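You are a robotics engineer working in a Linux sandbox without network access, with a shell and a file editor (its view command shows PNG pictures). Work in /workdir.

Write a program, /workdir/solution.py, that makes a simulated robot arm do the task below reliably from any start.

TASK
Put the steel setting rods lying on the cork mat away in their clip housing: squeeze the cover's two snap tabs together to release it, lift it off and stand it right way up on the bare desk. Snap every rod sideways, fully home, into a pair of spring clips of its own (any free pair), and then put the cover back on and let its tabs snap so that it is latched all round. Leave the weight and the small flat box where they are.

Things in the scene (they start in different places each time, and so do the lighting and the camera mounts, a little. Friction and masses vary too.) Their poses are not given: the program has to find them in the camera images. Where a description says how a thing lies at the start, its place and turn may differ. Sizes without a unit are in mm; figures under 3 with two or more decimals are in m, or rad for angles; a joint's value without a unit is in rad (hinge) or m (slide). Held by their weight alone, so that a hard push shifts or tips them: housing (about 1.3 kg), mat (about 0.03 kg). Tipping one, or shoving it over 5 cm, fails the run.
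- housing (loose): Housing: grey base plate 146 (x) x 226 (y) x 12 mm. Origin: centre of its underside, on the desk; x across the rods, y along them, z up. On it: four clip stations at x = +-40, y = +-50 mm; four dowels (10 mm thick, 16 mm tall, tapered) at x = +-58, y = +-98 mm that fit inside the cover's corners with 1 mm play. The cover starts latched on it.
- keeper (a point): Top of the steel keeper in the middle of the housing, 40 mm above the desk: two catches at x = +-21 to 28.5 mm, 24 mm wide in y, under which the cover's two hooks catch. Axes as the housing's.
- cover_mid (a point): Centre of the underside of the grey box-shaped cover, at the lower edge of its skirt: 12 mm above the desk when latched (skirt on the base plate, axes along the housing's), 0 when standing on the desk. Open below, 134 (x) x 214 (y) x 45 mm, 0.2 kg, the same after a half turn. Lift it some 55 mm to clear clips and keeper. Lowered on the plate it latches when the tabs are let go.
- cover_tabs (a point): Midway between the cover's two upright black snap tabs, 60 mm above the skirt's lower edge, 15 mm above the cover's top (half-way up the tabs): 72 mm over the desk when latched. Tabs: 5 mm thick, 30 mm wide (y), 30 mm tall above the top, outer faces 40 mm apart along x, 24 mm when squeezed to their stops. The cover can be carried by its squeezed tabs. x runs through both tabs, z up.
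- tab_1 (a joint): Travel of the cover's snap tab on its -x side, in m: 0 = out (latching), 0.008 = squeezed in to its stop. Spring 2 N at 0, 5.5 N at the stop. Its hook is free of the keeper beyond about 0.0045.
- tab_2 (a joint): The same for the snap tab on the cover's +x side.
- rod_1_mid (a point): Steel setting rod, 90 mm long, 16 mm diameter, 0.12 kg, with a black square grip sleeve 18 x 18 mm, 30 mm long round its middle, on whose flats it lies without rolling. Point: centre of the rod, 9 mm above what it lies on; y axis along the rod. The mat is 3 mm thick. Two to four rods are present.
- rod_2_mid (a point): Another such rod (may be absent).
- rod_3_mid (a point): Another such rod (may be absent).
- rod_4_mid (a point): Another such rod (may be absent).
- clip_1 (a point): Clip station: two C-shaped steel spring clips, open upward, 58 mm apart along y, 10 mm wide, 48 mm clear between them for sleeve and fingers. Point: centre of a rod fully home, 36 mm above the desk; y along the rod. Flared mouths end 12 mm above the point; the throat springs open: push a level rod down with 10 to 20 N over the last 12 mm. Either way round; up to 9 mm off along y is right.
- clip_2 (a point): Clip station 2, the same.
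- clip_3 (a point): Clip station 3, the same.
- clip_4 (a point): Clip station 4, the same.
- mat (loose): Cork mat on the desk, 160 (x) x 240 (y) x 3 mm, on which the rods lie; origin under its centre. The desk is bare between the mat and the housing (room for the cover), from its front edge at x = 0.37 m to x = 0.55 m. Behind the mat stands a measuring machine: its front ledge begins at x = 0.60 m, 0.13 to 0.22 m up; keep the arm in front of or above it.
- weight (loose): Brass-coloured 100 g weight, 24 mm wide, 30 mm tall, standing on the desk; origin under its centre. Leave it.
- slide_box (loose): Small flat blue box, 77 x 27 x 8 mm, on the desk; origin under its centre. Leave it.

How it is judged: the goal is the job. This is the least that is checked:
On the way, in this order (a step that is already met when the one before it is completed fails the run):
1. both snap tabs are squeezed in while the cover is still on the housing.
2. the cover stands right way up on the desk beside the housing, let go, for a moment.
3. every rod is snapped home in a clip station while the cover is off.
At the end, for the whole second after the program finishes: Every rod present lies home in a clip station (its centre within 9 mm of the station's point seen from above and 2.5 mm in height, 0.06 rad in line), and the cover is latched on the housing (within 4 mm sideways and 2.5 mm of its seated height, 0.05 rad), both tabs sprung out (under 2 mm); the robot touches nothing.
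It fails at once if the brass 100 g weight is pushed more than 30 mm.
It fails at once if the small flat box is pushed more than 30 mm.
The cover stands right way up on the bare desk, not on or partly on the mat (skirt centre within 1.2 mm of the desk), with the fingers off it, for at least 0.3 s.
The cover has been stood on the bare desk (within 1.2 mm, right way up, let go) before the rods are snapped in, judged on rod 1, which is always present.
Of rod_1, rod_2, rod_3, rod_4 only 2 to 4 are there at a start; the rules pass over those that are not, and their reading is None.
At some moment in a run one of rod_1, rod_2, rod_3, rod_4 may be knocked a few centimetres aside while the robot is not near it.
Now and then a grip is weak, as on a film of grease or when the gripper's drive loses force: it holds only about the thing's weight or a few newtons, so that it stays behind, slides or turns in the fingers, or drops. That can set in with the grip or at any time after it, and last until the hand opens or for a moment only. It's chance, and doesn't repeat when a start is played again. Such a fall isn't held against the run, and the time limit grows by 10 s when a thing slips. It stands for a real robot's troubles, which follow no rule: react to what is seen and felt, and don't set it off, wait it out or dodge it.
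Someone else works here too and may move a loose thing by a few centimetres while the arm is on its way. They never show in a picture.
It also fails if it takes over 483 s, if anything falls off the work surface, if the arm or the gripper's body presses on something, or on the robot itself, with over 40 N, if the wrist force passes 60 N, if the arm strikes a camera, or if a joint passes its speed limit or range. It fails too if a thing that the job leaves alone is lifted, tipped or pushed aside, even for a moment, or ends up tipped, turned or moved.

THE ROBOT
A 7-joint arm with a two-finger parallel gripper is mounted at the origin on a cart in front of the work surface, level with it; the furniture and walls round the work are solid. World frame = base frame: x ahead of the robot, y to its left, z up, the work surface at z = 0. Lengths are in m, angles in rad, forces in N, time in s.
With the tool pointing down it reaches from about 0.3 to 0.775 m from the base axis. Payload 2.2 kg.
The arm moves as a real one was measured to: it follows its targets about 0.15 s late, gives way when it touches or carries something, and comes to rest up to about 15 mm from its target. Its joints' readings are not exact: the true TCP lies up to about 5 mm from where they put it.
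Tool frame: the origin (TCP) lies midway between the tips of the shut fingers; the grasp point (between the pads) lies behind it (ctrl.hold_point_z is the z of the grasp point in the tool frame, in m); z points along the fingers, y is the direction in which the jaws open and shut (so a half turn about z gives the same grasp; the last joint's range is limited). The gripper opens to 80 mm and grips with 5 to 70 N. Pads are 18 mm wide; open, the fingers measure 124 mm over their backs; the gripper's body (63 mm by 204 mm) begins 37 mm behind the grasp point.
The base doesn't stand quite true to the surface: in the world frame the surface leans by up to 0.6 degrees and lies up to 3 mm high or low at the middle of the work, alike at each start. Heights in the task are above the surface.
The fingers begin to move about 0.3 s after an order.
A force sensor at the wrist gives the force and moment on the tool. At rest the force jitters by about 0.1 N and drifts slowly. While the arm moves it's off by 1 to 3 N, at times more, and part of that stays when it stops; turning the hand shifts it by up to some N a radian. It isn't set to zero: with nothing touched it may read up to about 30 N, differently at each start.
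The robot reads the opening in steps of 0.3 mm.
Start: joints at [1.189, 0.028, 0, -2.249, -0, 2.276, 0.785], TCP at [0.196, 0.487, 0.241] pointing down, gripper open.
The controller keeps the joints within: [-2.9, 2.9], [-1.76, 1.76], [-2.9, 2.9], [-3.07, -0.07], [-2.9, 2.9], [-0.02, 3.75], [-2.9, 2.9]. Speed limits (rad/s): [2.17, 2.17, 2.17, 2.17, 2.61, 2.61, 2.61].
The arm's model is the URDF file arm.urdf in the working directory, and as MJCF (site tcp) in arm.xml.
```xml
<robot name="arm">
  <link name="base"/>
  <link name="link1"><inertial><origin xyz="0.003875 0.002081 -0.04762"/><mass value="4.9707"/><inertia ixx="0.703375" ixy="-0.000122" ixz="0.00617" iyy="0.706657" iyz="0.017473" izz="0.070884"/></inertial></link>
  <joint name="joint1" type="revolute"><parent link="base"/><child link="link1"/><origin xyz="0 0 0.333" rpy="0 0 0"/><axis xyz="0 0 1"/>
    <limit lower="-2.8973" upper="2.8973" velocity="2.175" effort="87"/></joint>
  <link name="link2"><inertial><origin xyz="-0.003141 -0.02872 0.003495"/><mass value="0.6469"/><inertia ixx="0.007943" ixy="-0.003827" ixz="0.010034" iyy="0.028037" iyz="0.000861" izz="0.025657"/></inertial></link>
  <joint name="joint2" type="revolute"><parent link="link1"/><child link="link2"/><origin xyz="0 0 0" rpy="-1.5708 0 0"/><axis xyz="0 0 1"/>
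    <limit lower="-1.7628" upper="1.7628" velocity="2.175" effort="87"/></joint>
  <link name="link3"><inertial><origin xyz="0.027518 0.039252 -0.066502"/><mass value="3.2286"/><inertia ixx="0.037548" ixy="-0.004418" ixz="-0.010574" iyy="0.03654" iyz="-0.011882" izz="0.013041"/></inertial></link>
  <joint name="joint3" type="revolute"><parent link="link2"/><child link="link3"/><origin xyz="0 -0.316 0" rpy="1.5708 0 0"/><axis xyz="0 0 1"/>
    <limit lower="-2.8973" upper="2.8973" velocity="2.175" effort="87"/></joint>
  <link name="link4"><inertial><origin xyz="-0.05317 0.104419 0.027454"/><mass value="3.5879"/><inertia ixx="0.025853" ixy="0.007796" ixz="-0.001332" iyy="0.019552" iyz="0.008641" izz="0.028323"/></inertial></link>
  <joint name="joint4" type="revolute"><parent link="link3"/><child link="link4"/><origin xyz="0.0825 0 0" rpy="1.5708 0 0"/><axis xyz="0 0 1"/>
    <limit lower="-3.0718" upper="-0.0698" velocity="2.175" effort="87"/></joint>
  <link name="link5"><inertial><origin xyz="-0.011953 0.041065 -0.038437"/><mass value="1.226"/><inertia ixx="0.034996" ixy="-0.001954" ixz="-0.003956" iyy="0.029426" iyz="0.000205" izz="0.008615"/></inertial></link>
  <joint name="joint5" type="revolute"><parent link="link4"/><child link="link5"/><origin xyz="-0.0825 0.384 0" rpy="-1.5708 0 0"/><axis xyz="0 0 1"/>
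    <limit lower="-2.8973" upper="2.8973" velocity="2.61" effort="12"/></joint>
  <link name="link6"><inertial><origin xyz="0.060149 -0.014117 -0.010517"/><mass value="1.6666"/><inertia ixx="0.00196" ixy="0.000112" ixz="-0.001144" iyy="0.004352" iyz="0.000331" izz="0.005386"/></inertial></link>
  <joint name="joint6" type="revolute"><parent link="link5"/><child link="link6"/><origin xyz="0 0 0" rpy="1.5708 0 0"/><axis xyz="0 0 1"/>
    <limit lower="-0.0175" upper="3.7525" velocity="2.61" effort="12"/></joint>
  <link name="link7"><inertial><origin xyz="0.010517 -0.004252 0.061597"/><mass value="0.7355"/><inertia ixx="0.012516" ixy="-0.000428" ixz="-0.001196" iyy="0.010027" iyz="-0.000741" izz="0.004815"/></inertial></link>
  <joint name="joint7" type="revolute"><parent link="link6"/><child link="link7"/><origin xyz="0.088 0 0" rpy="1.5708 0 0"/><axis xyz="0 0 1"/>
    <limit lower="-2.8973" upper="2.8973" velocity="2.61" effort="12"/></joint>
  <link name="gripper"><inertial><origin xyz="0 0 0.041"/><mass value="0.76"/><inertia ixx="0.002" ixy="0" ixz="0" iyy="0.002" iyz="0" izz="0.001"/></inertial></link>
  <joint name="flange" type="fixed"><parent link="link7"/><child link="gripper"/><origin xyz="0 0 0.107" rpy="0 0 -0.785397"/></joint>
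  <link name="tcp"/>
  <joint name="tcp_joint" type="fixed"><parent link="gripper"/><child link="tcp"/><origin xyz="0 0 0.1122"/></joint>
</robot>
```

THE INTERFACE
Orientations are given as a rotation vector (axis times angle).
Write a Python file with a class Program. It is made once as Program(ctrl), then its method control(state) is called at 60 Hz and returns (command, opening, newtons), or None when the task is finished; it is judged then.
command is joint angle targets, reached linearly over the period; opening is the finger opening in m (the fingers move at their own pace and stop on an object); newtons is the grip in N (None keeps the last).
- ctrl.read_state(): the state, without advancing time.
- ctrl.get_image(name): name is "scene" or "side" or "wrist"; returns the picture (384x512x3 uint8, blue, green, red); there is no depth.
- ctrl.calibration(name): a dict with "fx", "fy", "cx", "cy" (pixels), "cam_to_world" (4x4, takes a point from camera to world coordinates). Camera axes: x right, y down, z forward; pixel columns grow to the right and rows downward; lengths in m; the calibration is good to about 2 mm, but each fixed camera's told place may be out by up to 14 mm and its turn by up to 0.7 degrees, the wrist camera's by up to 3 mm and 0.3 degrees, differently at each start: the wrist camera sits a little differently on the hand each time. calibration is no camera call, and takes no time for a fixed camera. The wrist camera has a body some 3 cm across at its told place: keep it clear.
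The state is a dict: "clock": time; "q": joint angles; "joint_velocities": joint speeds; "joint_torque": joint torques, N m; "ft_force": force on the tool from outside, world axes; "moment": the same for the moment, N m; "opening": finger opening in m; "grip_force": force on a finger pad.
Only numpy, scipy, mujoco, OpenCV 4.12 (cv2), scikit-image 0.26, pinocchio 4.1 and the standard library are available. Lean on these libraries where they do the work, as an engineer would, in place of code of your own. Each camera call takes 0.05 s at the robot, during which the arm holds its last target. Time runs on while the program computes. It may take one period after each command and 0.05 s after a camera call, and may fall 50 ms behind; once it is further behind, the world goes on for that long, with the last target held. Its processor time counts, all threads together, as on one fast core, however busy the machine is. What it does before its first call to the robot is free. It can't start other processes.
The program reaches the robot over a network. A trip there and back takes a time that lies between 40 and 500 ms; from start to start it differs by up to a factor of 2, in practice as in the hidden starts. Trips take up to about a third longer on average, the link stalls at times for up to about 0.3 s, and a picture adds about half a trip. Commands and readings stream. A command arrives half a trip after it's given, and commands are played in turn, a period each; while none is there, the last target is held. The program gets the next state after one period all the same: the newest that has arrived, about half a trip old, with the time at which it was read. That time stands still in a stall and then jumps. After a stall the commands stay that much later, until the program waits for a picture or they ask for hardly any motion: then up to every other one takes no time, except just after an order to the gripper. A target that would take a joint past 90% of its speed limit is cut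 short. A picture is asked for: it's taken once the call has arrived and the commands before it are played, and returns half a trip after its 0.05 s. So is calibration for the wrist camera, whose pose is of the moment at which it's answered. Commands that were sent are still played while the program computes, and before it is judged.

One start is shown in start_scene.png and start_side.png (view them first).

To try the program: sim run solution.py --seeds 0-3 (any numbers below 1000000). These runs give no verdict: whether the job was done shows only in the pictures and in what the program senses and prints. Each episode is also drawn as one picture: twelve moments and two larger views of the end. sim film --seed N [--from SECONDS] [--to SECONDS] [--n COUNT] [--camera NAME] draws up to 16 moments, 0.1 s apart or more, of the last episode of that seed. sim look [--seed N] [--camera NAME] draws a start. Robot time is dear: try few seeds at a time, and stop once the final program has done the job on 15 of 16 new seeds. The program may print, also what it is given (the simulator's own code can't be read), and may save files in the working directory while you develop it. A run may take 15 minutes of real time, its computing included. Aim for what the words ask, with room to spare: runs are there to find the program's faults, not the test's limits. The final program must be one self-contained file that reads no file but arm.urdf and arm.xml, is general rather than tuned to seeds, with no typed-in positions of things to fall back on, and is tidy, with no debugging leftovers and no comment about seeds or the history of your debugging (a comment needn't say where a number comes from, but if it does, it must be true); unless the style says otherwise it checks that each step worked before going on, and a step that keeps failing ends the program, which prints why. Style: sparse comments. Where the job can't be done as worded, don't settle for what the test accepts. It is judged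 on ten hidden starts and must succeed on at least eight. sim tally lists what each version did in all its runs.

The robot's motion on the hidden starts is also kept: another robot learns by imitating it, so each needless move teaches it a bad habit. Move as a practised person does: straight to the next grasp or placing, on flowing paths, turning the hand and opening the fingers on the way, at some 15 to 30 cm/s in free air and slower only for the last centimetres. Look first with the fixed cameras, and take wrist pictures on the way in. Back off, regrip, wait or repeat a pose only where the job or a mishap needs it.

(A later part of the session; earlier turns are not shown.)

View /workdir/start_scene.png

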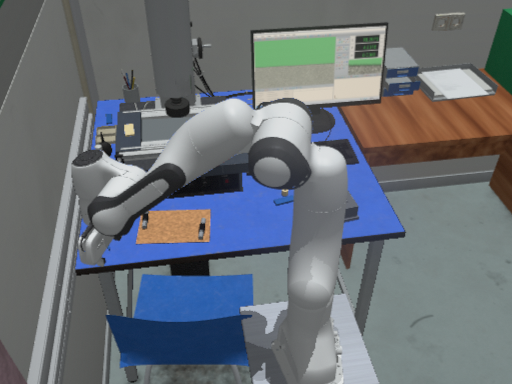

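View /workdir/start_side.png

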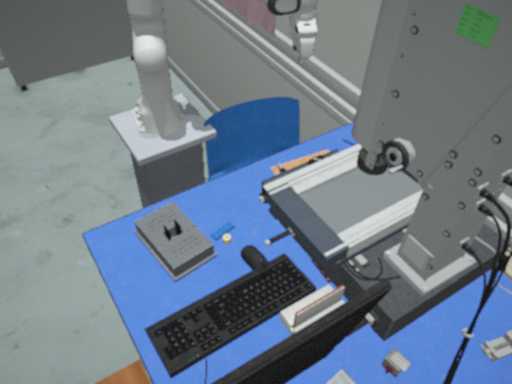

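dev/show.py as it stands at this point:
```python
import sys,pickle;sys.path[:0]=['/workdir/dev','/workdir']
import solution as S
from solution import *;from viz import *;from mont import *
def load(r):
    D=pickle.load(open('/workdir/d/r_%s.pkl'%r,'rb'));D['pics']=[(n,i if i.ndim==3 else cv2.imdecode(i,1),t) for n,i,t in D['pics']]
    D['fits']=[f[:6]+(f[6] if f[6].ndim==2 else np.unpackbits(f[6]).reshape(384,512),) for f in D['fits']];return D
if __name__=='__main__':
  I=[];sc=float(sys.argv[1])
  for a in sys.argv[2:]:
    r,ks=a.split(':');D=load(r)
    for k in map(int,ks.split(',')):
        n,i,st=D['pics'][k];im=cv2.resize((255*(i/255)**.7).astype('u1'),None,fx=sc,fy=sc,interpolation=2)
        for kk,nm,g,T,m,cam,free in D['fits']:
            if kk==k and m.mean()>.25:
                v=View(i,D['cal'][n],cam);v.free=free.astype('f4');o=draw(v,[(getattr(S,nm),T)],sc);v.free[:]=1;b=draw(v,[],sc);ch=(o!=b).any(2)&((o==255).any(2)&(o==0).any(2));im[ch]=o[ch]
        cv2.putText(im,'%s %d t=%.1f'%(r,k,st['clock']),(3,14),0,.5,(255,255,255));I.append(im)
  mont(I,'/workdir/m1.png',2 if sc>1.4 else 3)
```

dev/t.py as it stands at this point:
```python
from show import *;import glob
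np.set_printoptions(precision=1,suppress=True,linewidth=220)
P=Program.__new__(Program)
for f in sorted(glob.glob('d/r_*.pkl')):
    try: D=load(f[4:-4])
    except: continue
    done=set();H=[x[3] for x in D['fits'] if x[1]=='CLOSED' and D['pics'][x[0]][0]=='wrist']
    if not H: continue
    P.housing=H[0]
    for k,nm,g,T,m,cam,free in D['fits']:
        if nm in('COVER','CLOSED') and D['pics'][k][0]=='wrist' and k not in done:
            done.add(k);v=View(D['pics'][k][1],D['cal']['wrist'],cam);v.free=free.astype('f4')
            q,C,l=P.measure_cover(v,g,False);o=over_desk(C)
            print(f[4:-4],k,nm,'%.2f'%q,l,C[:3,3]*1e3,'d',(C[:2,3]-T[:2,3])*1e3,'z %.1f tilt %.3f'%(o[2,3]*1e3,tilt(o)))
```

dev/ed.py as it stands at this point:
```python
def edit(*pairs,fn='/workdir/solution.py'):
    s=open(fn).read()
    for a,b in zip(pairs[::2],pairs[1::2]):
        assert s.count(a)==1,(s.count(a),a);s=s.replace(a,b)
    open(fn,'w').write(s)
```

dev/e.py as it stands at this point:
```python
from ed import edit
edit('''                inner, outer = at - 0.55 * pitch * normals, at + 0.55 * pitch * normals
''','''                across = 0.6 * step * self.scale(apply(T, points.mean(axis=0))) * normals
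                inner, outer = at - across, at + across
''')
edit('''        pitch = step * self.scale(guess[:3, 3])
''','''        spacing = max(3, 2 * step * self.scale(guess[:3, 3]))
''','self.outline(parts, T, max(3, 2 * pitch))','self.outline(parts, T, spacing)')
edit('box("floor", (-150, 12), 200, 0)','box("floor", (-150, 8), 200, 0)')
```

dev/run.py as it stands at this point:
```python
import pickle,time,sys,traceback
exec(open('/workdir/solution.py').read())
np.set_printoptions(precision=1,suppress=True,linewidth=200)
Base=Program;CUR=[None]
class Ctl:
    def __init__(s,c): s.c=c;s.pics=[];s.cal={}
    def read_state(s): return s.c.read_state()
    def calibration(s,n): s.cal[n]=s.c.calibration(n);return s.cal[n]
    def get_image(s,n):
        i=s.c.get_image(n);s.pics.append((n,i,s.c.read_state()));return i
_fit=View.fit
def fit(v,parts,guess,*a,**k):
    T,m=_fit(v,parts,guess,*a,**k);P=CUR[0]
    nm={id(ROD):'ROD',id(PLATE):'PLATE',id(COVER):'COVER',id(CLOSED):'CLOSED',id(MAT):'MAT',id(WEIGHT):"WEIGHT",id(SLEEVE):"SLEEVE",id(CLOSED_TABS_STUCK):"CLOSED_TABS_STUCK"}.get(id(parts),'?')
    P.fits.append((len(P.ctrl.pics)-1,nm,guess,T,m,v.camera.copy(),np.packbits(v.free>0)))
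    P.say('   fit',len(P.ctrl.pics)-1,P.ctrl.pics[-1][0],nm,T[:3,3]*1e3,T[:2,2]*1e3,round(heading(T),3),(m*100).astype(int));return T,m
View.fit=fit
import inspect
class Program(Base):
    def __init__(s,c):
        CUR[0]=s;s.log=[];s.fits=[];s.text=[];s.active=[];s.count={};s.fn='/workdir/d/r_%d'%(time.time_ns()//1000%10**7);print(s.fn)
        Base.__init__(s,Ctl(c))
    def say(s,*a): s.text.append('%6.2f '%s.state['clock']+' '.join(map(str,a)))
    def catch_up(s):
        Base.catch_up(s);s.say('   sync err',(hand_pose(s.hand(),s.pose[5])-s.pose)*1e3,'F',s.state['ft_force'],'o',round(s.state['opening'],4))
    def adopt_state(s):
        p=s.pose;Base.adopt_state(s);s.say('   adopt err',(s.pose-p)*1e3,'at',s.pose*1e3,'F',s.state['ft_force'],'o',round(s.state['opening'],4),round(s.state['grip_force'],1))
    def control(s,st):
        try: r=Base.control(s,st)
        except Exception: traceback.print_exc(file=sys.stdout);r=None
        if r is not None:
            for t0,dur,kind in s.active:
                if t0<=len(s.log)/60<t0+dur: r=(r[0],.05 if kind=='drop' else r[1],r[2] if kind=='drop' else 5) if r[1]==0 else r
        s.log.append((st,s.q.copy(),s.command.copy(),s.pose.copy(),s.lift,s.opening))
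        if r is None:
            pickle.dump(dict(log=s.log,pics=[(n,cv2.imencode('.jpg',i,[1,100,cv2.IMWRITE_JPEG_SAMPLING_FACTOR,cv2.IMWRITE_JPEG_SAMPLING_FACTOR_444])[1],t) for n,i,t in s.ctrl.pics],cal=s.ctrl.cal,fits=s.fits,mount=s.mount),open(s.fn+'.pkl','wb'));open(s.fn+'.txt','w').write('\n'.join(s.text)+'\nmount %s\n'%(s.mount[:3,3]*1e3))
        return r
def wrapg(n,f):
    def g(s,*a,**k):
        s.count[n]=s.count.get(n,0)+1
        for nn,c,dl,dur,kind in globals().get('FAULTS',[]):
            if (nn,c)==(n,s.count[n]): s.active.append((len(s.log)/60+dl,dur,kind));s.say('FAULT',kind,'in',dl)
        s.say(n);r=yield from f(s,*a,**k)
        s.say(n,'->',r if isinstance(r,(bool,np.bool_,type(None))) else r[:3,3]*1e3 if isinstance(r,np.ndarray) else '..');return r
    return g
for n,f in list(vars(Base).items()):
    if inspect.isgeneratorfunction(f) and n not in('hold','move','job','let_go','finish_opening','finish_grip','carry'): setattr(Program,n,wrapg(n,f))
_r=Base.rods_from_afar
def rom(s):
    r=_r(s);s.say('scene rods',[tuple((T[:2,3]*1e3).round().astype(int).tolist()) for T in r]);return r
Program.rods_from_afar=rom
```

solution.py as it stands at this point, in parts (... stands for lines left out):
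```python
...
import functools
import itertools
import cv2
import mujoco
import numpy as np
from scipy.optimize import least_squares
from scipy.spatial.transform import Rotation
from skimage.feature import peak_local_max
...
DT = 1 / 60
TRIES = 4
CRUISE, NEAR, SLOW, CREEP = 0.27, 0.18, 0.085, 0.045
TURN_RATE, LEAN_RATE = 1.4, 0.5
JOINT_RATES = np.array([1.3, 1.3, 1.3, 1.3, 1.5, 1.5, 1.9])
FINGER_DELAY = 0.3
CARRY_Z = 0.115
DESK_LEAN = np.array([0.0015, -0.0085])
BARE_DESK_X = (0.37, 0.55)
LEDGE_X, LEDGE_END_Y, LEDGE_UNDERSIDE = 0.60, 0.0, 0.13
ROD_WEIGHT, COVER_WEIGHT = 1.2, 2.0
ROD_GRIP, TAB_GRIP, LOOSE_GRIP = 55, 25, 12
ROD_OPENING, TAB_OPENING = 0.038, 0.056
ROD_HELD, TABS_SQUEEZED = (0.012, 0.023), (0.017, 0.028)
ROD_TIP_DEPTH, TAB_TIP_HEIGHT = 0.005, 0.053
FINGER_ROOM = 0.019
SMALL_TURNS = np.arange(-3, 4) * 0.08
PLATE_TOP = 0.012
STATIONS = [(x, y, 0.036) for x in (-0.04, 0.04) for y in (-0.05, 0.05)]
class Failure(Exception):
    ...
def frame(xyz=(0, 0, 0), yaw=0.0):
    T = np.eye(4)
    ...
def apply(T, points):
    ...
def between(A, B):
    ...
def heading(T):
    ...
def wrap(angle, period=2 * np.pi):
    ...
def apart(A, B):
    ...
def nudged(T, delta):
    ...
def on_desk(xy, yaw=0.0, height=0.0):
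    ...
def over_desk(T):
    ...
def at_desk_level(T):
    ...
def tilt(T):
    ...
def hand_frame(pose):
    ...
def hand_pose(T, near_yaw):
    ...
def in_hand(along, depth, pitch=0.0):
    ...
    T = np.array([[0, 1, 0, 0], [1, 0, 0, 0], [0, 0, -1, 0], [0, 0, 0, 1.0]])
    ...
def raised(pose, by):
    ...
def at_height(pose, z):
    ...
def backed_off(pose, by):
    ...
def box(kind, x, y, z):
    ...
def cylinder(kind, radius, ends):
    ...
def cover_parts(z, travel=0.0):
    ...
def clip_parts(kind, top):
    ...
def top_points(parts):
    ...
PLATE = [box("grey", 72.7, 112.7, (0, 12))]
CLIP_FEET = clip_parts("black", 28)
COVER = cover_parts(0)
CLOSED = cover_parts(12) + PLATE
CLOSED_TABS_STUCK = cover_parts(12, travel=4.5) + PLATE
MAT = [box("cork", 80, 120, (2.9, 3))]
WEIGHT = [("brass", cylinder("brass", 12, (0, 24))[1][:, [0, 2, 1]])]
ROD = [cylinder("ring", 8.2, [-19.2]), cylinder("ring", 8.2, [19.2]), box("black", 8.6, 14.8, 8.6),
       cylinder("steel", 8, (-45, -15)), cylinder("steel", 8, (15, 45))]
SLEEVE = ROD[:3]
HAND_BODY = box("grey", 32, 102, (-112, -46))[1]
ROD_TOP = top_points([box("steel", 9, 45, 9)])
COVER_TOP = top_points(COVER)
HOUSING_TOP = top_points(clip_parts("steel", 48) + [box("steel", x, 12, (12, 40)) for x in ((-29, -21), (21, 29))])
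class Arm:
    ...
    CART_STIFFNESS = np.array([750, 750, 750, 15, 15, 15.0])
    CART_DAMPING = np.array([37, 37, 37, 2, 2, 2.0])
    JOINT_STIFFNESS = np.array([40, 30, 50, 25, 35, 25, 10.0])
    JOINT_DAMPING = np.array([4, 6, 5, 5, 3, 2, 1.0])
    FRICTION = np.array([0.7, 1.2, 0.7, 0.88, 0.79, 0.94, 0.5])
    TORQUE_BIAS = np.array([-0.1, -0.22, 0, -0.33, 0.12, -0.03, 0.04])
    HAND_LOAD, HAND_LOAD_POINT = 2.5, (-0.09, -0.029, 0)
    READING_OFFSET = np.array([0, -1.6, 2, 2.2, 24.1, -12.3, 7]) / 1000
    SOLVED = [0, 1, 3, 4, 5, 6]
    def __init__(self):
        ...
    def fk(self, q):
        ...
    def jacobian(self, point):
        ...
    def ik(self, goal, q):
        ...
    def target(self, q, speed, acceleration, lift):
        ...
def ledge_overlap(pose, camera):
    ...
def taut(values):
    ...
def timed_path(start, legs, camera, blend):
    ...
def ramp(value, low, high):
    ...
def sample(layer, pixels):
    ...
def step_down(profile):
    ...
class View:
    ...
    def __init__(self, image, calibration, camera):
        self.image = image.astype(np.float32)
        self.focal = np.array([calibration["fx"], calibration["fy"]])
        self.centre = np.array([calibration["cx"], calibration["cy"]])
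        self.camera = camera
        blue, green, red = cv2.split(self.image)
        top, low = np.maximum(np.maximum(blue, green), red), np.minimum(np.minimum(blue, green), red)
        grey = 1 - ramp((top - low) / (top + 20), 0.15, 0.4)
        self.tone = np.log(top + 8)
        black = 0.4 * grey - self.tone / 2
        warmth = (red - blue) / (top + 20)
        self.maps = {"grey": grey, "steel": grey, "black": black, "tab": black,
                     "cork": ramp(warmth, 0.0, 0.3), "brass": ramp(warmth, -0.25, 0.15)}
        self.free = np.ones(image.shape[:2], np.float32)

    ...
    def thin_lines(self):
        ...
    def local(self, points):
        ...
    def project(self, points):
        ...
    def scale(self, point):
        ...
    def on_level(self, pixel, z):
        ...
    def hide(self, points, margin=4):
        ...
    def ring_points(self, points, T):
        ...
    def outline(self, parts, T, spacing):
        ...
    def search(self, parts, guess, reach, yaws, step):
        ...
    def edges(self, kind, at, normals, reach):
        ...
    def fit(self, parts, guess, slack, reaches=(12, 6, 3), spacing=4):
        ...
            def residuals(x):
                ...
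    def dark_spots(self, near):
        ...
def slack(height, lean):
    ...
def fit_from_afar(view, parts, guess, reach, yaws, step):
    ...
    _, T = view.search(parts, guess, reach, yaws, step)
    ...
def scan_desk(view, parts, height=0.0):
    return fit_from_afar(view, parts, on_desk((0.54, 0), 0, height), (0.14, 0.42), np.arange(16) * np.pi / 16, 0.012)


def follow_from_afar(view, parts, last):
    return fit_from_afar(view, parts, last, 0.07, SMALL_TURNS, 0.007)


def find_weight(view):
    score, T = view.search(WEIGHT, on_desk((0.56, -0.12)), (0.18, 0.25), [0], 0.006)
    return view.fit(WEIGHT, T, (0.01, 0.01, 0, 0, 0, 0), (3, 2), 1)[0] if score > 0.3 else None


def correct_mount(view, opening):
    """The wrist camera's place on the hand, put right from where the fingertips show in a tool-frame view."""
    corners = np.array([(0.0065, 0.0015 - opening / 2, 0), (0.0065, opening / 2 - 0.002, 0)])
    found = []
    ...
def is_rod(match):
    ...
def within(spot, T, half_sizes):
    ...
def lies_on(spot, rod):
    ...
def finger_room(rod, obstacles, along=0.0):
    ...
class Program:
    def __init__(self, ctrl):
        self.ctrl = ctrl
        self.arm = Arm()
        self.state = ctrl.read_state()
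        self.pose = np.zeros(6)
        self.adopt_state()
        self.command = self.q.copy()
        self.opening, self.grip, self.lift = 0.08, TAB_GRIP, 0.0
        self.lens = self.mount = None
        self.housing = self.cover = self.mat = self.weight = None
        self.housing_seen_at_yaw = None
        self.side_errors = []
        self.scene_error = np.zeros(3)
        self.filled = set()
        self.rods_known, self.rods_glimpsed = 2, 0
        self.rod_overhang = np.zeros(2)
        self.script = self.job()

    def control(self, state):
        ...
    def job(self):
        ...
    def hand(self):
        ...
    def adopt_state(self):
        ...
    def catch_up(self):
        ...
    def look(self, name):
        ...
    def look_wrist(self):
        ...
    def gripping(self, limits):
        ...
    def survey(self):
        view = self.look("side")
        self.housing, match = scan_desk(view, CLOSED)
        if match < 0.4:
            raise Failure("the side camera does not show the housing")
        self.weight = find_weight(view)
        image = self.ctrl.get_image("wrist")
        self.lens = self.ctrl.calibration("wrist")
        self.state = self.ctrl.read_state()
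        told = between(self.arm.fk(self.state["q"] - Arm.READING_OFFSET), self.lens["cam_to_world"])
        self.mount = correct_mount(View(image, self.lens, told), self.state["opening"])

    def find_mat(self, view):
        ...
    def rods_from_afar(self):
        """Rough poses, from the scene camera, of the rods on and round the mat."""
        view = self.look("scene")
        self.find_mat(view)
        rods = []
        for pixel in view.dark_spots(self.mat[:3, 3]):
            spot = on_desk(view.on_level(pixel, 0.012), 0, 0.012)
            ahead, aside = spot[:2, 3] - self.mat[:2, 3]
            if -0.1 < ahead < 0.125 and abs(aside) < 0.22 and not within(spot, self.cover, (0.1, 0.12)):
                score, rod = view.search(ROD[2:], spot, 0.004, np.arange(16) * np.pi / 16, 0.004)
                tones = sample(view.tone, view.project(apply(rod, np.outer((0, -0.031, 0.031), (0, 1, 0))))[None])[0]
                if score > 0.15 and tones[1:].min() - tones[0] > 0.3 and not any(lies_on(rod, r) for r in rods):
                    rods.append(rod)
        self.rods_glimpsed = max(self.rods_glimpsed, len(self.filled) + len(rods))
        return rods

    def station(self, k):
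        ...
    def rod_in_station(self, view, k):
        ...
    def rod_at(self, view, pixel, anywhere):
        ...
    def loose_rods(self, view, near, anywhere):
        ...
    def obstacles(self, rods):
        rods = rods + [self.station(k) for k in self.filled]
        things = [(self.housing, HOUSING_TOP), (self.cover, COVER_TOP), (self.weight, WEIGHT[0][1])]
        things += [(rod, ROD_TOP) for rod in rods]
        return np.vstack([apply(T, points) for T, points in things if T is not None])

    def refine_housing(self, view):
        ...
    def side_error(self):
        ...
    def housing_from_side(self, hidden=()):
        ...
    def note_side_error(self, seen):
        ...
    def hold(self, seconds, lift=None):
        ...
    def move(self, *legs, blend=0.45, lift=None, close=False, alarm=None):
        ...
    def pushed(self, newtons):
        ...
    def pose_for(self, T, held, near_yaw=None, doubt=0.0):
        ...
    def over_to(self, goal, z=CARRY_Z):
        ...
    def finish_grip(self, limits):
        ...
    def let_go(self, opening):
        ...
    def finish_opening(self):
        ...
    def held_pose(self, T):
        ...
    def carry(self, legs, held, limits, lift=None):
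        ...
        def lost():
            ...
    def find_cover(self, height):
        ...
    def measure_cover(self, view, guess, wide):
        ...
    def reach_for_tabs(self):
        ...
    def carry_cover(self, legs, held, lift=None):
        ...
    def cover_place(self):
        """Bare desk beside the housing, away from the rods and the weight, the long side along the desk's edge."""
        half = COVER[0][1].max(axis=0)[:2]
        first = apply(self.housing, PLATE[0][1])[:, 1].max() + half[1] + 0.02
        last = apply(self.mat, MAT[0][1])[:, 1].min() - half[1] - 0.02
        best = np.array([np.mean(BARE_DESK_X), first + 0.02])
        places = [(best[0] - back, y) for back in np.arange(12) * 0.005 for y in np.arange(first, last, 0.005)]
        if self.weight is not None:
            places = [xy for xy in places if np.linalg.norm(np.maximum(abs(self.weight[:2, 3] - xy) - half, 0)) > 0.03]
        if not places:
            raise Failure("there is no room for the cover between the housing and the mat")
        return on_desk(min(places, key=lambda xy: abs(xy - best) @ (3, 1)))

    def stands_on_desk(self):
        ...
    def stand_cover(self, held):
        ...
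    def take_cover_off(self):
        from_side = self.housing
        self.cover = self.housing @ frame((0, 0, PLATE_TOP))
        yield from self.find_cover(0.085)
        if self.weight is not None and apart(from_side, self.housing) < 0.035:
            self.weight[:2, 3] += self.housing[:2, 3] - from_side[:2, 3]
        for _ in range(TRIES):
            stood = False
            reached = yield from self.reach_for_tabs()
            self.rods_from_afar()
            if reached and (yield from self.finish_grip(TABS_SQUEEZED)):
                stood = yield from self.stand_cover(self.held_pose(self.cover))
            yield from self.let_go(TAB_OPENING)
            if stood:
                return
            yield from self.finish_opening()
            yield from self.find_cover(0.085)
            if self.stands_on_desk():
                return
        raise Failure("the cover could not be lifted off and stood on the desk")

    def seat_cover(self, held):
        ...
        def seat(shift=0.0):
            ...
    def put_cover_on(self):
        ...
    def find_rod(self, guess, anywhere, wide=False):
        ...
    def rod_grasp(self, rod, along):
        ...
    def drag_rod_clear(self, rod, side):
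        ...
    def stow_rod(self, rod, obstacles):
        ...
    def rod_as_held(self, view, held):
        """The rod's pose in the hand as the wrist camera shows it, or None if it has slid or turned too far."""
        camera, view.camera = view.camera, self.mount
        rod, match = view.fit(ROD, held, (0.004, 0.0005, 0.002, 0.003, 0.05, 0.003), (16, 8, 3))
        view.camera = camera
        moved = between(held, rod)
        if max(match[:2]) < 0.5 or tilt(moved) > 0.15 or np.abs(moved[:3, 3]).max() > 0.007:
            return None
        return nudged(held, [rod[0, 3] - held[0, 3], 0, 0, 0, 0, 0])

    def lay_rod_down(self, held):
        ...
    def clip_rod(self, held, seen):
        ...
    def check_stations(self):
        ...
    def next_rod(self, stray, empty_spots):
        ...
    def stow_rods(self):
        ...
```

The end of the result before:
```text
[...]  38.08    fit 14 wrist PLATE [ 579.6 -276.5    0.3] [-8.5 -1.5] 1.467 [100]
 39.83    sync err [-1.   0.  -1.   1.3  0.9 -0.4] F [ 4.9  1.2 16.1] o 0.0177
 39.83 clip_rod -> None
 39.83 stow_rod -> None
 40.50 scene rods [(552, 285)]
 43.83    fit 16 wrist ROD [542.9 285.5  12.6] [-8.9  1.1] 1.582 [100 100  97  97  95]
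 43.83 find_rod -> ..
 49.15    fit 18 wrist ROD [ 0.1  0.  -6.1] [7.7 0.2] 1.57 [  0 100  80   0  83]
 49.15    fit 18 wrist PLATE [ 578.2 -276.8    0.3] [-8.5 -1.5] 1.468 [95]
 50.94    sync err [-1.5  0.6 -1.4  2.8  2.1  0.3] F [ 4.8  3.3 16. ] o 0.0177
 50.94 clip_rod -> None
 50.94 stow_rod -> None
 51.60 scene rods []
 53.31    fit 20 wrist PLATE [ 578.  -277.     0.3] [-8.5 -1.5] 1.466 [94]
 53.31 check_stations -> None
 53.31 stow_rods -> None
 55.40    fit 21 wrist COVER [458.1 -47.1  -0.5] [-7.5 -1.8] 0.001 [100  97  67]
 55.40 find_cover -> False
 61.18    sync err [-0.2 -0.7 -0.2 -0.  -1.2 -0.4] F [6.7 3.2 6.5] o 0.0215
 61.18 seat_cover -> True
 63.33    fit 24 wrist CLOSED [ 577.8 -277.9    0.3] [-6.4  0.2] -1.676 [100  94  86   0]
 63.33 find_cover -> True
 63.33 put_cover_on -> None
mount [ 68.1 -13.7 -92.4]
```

```bash
cd /workdir && python3 dev/show.py 1.25 669857:7,11 611323:4,6 600994:5,6
```

View /workdir/m1.png

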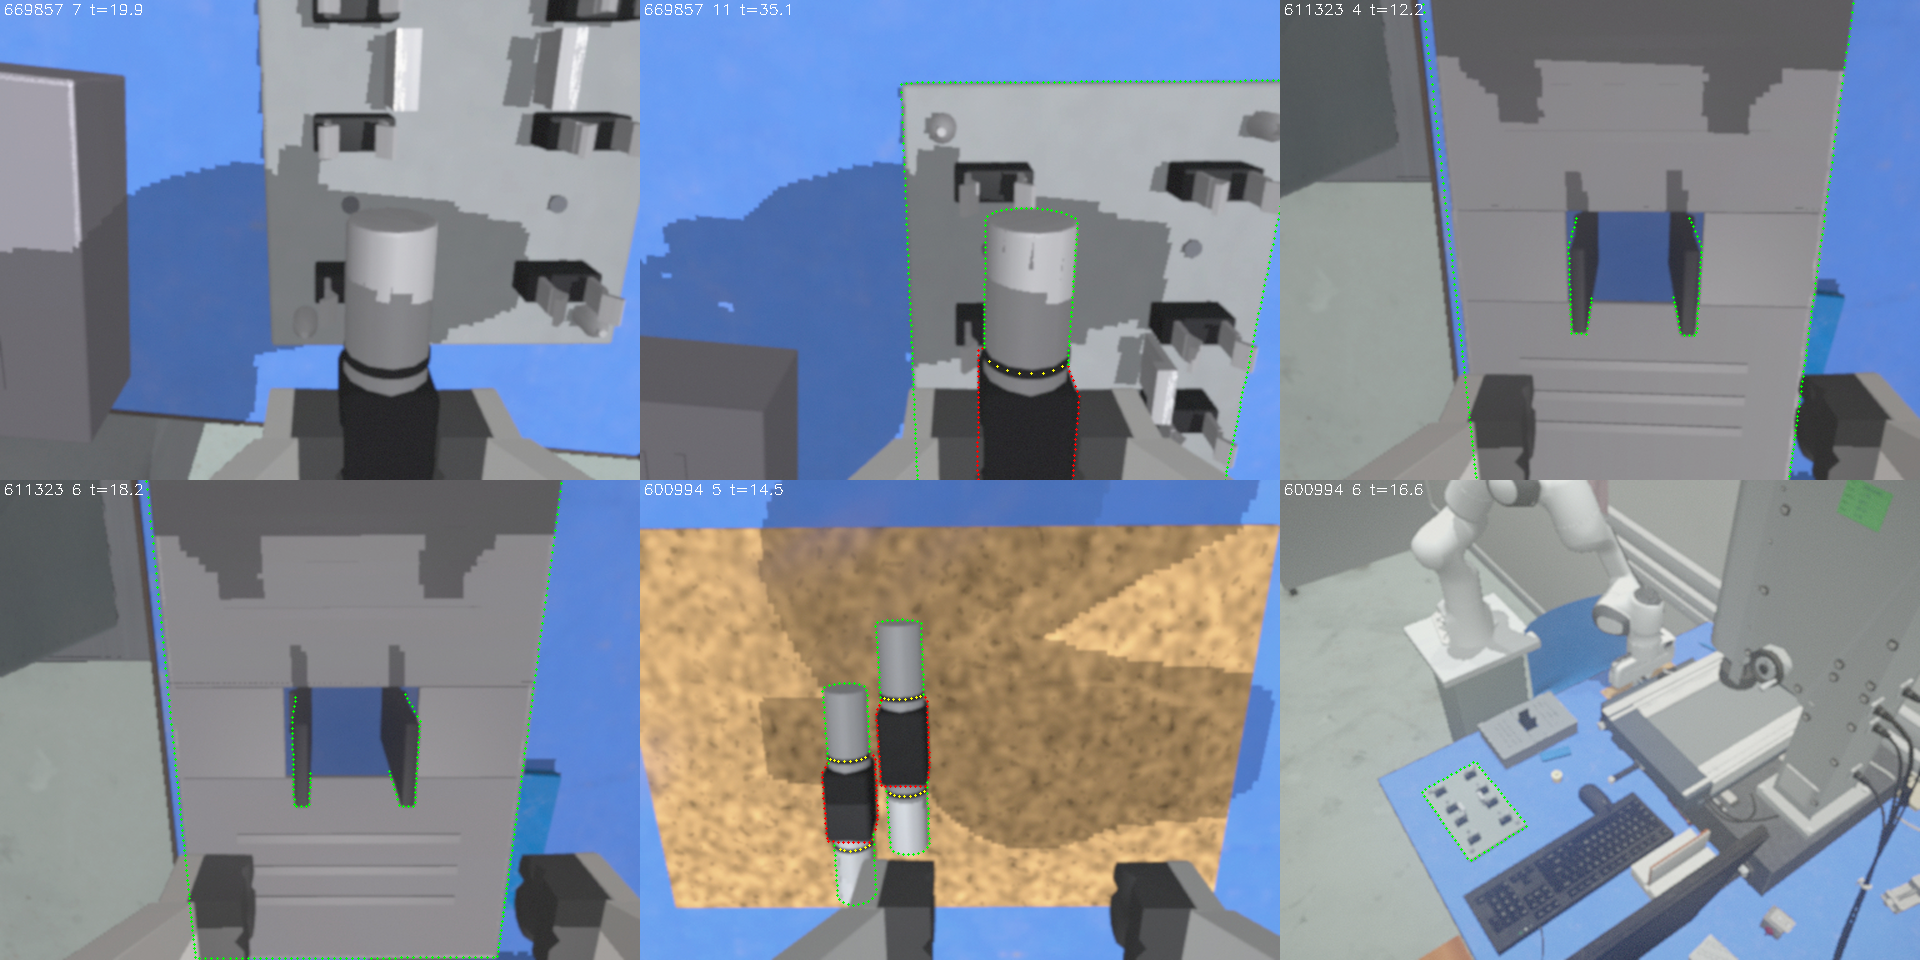

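```bash
cd /workdir && cat > dev/t.py <<'E'
from show import *;import glob
c=load('4032253')['cal']['side'];items=[(cv2.imread(l.split()[-1]),c) for l in open('/tmp/side_list')]
seen=set()
for f in sorted(glob.glob('d/r_*.pkl')):
    try: D=load(f[4:-4]);c=D['cal']['side']
    except: continue
    k=tuple(c['cam_to_world'][:3,3].round(4))
    if k not in seen: seen.add(k);items.append(([p for p in D['pics'] if p[0]=='side'][0][1],c))
pickle.dump(items,open('/tmp/items.pkl','wb'))
R=[]
for im,c in items[::2]:
    b,g,r=cv2.split(im.astype('f4'));top=im.max(2)
    f=(g-0.67*r-0.33*b)/(top+20.)
    v=View(im,c,c['cam_to_world']);u=v.project(np.array([.58,-.05,0])).astype(int)-40
    o=f[u[1]:u[1]+80,u[0]:u[0]+80];print(np.round([np.median(o),np.percentile(o,98.5)],2),end=' ')
    R.append(cv2.cvtColor(cv2.resize(np.clip(o*700+100,0,255).astype('u1'),None,fx=2.5,fy=2.5),8))
mont(R,'m1.png',9);print(len(items))
E
python3 dev/t.py; sim tally | tail -3
```

View /workdir/m1.png

```text
[0.02 0.11] [0.01 0.08] [0.02 0.1 ] [0.01 0.08] [0.02 0.1 ] [0.01 0.1 ] [0.02 0.11] [0.03 0.11] [0.02 0.11] [0.02 0.1 ] [0.03 0.11] [0.02 0.11] [0.02 0.1 ] [0.02 0.1 ] [0.02 0.1 ] [0.03 0.11] [0.02 0.1 ] [0.02 0.11] [0.02 0.11] [0.01 0.1 ] [0.01 0.1 ] [0.02 0.1 ] [0.02 0.11] [0.01 0.09] [0.01 0.1 ] [0.02 0.1 ] [0.02 0.1 ] [0.02 0.11] [0.01 0.08] [0.03 0.11] [0.02 0.11] [0.02 0.1 ] [0.02 0.11] [0.02 0.1 ] 67
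version 8, dev/run.py: 10 runs, on seeds 9-13,115,135,201-202,206; peak wrist force 31 N, highest fall 0 mm, largest shift of a thing to be left alone 4 mm
version 9, dev/stage.py: 1 runs, on seeds 3; peak wrist force 18 N, highest fall 1 mm, largest shift of a thing to be left alone 0 mm
version 10, solution.py as it stands: 8 runs, on seeds 200-207; peak wrist force 20 N, highest fall 0 mm, largest shift of a thing to be left alone 3 mm
```

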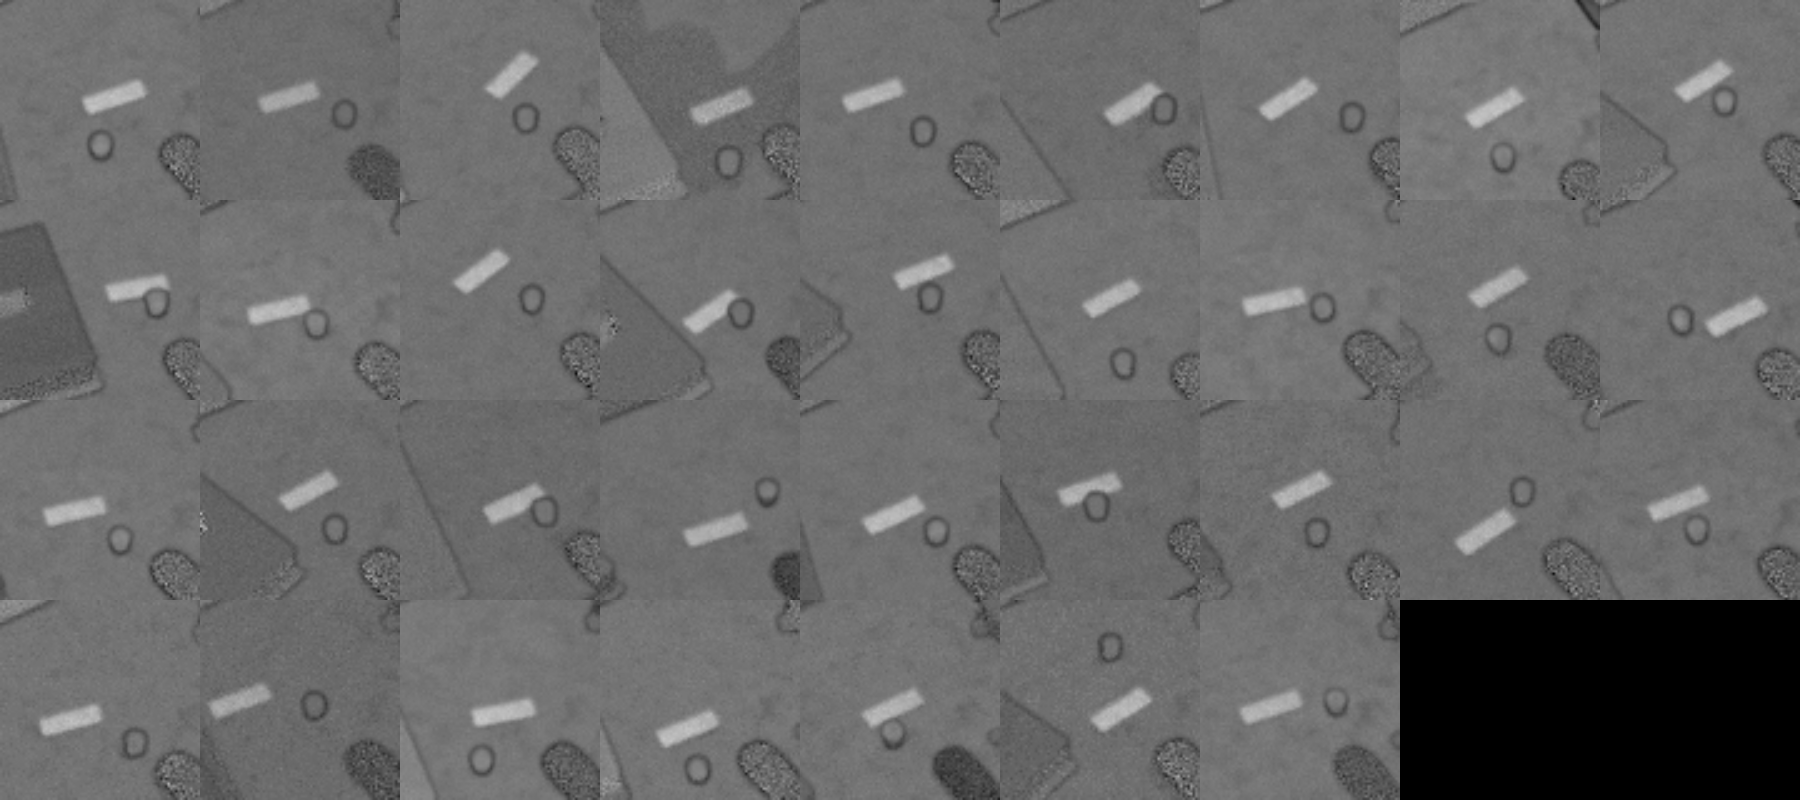

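```bash
cd /workdir && cat > dev/e.py <<'E'
from ed import edit
edit('''ROD = [cylinder("ring"''','''SLIDE_BOX = [box("azure", 13.5, 38.5, (0, 8))]
ROD = [cylinder("ring"''')
edit('''"brass": ramp(warmth, -0.25, 0.15)}''','''"brass": ramp(warmth, -0.25, 0.15),
                     "azure": ramp((green - (2 * red + blue) / 3) / (top + 20), 0.02, 0.1)}''')
edit('''def find_weight(view):
    score, T = view.search(WEIGHT, on_desk((0.56, -0.12)), (0.18, 0.25), [0], 0.006)
    return view.fit(WEIGHT, T, (0.01, 0.01, 0, 0, 0, 0), (3, 2), 1)[0] if score > 0.3 else None
''','''def find_bystanders(view):
    """Points on the weight and the small box, as far as the view shows them."""
    points = [np.empty((0, 3))]
    for parts, yaws, step in ((WEIGHT, [0], 0.006), (SLIDE_BOX, np.arange(10) * np.pi / 10, 0.009)):
        score, T = view.search(parts, on_desk((0.56, -0.07)), (0.18, 0.22), yaws, step)
        if score > 0.3:
            points.append(apply(view.fit(parts, T, slack(0, 0), (3, 2), 1)[0], top_points(parts)))
    return np.vstack(points)
''')
edit('self.mat = self.weight = None','self.mat = self.bystanders = None')
edit('self.weight = find_weight(view)','self.bystanders = find_bystanders(view)')
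edit('''        if self.weight is not None and apart(from_side, self.housing) < 0.035:
            self.weight[:2, 3] += self.housing[:2, 3] - from_side[:2, 3]
''','''        if apart(from_side, self.housing) < 0.04:
            self.bystanders += self.housing[:3, 3] - from_side[:3, 3]
''')
edit('''        things = [(self.housing, HOUSING_TOP), (self.cover, COVER_TOP), (self.weight, WEIGHT[0][1])]
        things += [(rod, ROD_TOP) for rod in rods]
        return np.vstack([apply(T, points) for T, points in things if T is not None])
''','''        return np.vstack([apply(self.housing, HOUSING_TOP), apply(self.cover, COVER_TOP), self.bystanders]
                         + [apply(rod, ROD_TOP) for rod in rods])
''')
edit('away from the rods and the weight, the long','clear of mat, weight and box, the long')
edit('''        if self.weight is not None:
            places = [xy for xy in places if np.linalg.norm(np.maximum(abs(self.weight[:2, 3] - xy) - half, 0)) > 0.03]
        if not places:
            raise Failure("there is no room for the cover between the housing and the mat")
        return on_desk(min(places, key=lambda xy: abs(xy - best) @ (3, 1)))
''','''        for xy in sorted(places, key=lambda xy: abs(xy - best) @ (3, 1)):
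            if not (abs(self.bystanders[:, :2] - xy) < half + 0.017).all(axis=1).any():
                return on_desk(xy)
        raise Failure("there is no room for the cover between the housing and the mat")
''')
edit('''        rod, match = view.fit(ROD, held, (0.004, 0.0005, 0.002, 0.003, 0.05, 0.003), (16, 8, 3))
''','''        rod, match = view.fit(ROD, held, (0.004, 0.0005, 0.002, 0.003, 0.05, 0.003), (16, 8, 3))
        if max(match[:2]) < 0.5:
            rod, match = view.fit(SLEEVE, held, (0.004, 0.0005, 0.0005, 0.003, 0.003, 0.003), (16, 8, 3))
''')
edit('''        self.rods_glimpsed = max(self.rods_glimpsed, len(self.filled) + len(rods))
''','''        if apart(self.hand(), self.mat) > 0.2:
            self.rods_glimpsed = max(self.rods_glimpsed, len(self.filled) + len(rods))
''')
edit("if -0.1 < ahead < 0.125 and abs(aside) < 0.22 and not within(spot, self.cover, (0.1, 0.12)):",
"""in_reach = -0.1 < ahead < 0.125 and abs(aside) < 0.22 and spot[0, 3] < LEDGE_X + 0.02
            if in_reach and not within(spot, self.cover, (0.1, 0.12)):""")
E
PYTHONPATH=dev python3 dev/e.py; sed -i 's/id(WEIGHT):"WEIGHT",/&id(SLIDE_BOX):"BOX",/' dev/run.py; cat > dev/t.py <<'E'
from show import *;import glob,time
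R=[];np.set_printoptions(precision=1,suppress=True,linewidth=220)
for im,c in pickle.load(open('/tmp/items.pkl','rb')):
    v=View(im,c,c['cam_to_world']);t=time.time();P=find_bystanders(v);t=time.time()-t
    s=[v.search(p,on_desk((0.56, -0.07)), (0.18, 0.22),y,st)[0] for p,y,st in ((WEIGHT, [0], 0.006), (SLIDE_BOX, np.arange(10) * np.pi / 10, 0.009))]
    u=v.project(P);o0=u.mean(0).astype(int)-28
    o=cv2.resize(im[o0[1]:o0[1]+56,o0[0]:o0[0]+56],None,fx=3,fy=3,interpolation=2)
    for q in u[::2]: o[tuple(np.clip((q-o0+.5)*3,0,167).astype(int)[::-1])]=(0,0,255)
    cv2.putText(o,'%.2f %.2f %d'%(*s,P[:,0].min()*1e3),(2,12),0,.45,(0,255,255));R.append(o)
print(t);mont(R,'m1.png',10)
P=Program.__new__(Program)
for f in sorted(glob.glob('d/r_*.pkl')):
    try: D=load(f[4:-4])
    except: continue
    for k,nm,g,T,m,cam,free in D['fits']:
        if nm=='ROD' and abs(g[:3,3]).max()<.03:
            v=View(D['pics'][k][1],D['cal']['wrist'],cam);v.free=free.astype('f4');P.mount=cam
            r=P.rod_as_held(v,g);r2,m2=v.fit(SLEEVE, g, (0.004, 0.0005, 0.0005, 0.003, 0.003, 0.003), (16, 8, 3))
            if r is None or max(m[:2])<.9 or max(m2[:2])<.9 or abs(r2[0,3]-r[0,3])>.0012: print(f[4:-4],k,None if r is None else r[:3,3]*1e3,m,r2[:3,3]*1e3,m2)
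E
python3 dev/t.py
```

View /workdir/m1.png

```text
0.035034894943237305
144203 25 [-0.6  0.  -4.8] [0.  1.  0.8 0.  0.5] [-2.9  0.9 -5.1] [0.  0.  0.5]
1539535 10 None [0.  0.  0.  0.  0.3] [ 3.1 -3.3 -4.7] [0.  0.  0.2]
1539535 13 None [0.  0.6 0.  0.  0.6] [-0.2 -1.  -4.8] [0.  0.4 0.1]
1845477 7 [ 0.1  0.  -5.2] [0.  0.4 0.8 0.  0.6] [ 0.   0.2 -5.2] [0.  1.  0.3]
1845477 11 [-1.   0.  -6.2] [0.  0.5 0.7 0.  0.6] [-0.9  0.3 -6.3] [0.  1.  0.2]
1845477 15 [-0.3  0.  -5.4] [0.  0.7 0.7 0.  0.6] [-0.4  0.3 -5.5] [0.  1.  0.2]
1845477 19 [ 1.2  0.  -5.4] [0.  0.6 0.5 0.  0.2] [-0.4  0.3 -5.4] [0.  1.  0.2]
1845477 23 [ 0.6  0.  -5.7] [0.  0.7 0.4 0.  0.2] [-0.5  0.2 -5.6] [0.  1.  0.2]
1845477 26 [-1.2  0.  -6.4] [0.  0.6 0.6 0.  0.6] [-2.3  0.4 -6.4] [0.  1.  0.1]
1866549 7 [-1.1  0.  -5.4] [0.  0.1 0.5 0.  0.6] [-0.8  0.  -5.5] [0.  1.  0.3]
1866549 11 [-0.6  0.  -5.1] [0.  0.7 0.8 0.  0.6] [-1.   0.2 -5.3] [0.  1.  0.1]
1866549 15 [-1.8  0.  -5.8] [0.  0.2 0.3 0.  0.7] [-1.5  0.  -5.9] [0.  1.  0.2]
1866549 19 [-0.6  0.  -5.1] [0.  0.2 0.8 0.  0.7] [-0.8  0.2 -5.3] [0.  1.  0.2]
1866549 23 [-0.2  0.  -5.2] [0.  0.2 0.5 0.  0.7] [-4.3 -0.1 -5.3] [0.  0.  0.5]
1866549 27 [-0.3  0.  -5.2] [0.  0.2 0.5 0.  0.7] [-4.2 -0.1 -5.2] [0.  0.  0.5]
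1866549 31 [-0.4  0.  -5.1] [0.  0.1 0.5 0.  0.7] [-4.4 -0.1 -5.1] [0.  0.  0.5]
1866549 35 [-0.5  0.  -5.2] [0.  0.6 0.6 0.  0.7] [-0.5  0.1 -5.3] [0.  1.  0.2]
1866549 39 [-2.1  0.  -5.7] [0.  0.6 0.4 0.  0.6] [-1.5  0.4 -5.9] [0.  1.  0.1]
420582 9 [-0.2  0.  -5. ] [0.  1.  0.8 0.  0.7] [-4.8  0.2 -5.1] [0.  0.  0.5]
420582 11 [-0.3  0.  -5. ] [0.  1.  0.9 0.  0.7] [-5.   0.2 -5.1] [0.  0.  0.4]
669857 7 [-0.3  0.  -5. ] [0.  0.  0.5 0.  0.5] [-0.3 -0.  -5.1] [0.  1.  0.2]
669857 15 [-0.3  0.  -5.1] [0.  0.  0.4 0.  0.5] [-0.3 -0.  -5.1] [0.  1.  0.2]
669857 19 [-0.3  0.  -4.9] [0.  0.  0.5 0.  0.5] [-0.3 -0.  -5. ] [0.  1.  0.2]
669857 23 [-0.2  0.  -4.9] [0.  0.  0.5 0.  0.5] [-0.2 -0.  -5. ] [0.  1.  0.2]
6776623 7 [ 0.4  0.  -5. ] [0.  1.  0.9 0.  0.6] [-4.1  1.6 -5.3] [0.  0.  0.5]
6776623 11 [ 0.3  0.  -4.9] [0.  1.  0.8 0.  0.6] [-4.1  1.5 -5.1] [0.  0.  0.5]
6776623 19 [ 0.7  0.  -4.7] [0.  1.  0.8 0.  0.5] [-1.1  0.3 -5. ] [0.  1.  0.2]
7711447 12 [-0.5  0.  -4.9] [0.  0.9 0.1 0.  0.5] [-0.6  0.8 -5. ] [0. 1. 0.]
9506219 11 [-0.7  0.  -4.9] [0.  1.  0.8 0.  0.5] [-5.6  0.1 -4.9] [0.  0.  0.5]
9506219 16 [-0.6  0.  -4.8] [0.  1.  1.  0.  0.8] [-4.5 -0.1 -4.9] [0.  0.  0.5]
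9508758 7 [-1.3  0.  -4.9] [0.  0.8 0.6 0.  0.5] [-1.1  0.3 -5.1] [0.  1.  0.2]
9674222 26 [ 1.3  0.  -4.7] [0.  1.  0.7 0.  0.9] [-2.5  0.4 -4.8] [0.  1.  0.2]
9674222 28 [ 2.1  0.  -4.8] [0.  1.  0.6 0.  0.9] [-2.6  0.5 -4.9] [0.  0.8 0.2]
9820003 15 [ 0.3  0.  -4.9] [0.  1.  0.7 0.  0.6] [-4.6  0.2 -5. ] [0.  0.  0.5]
```

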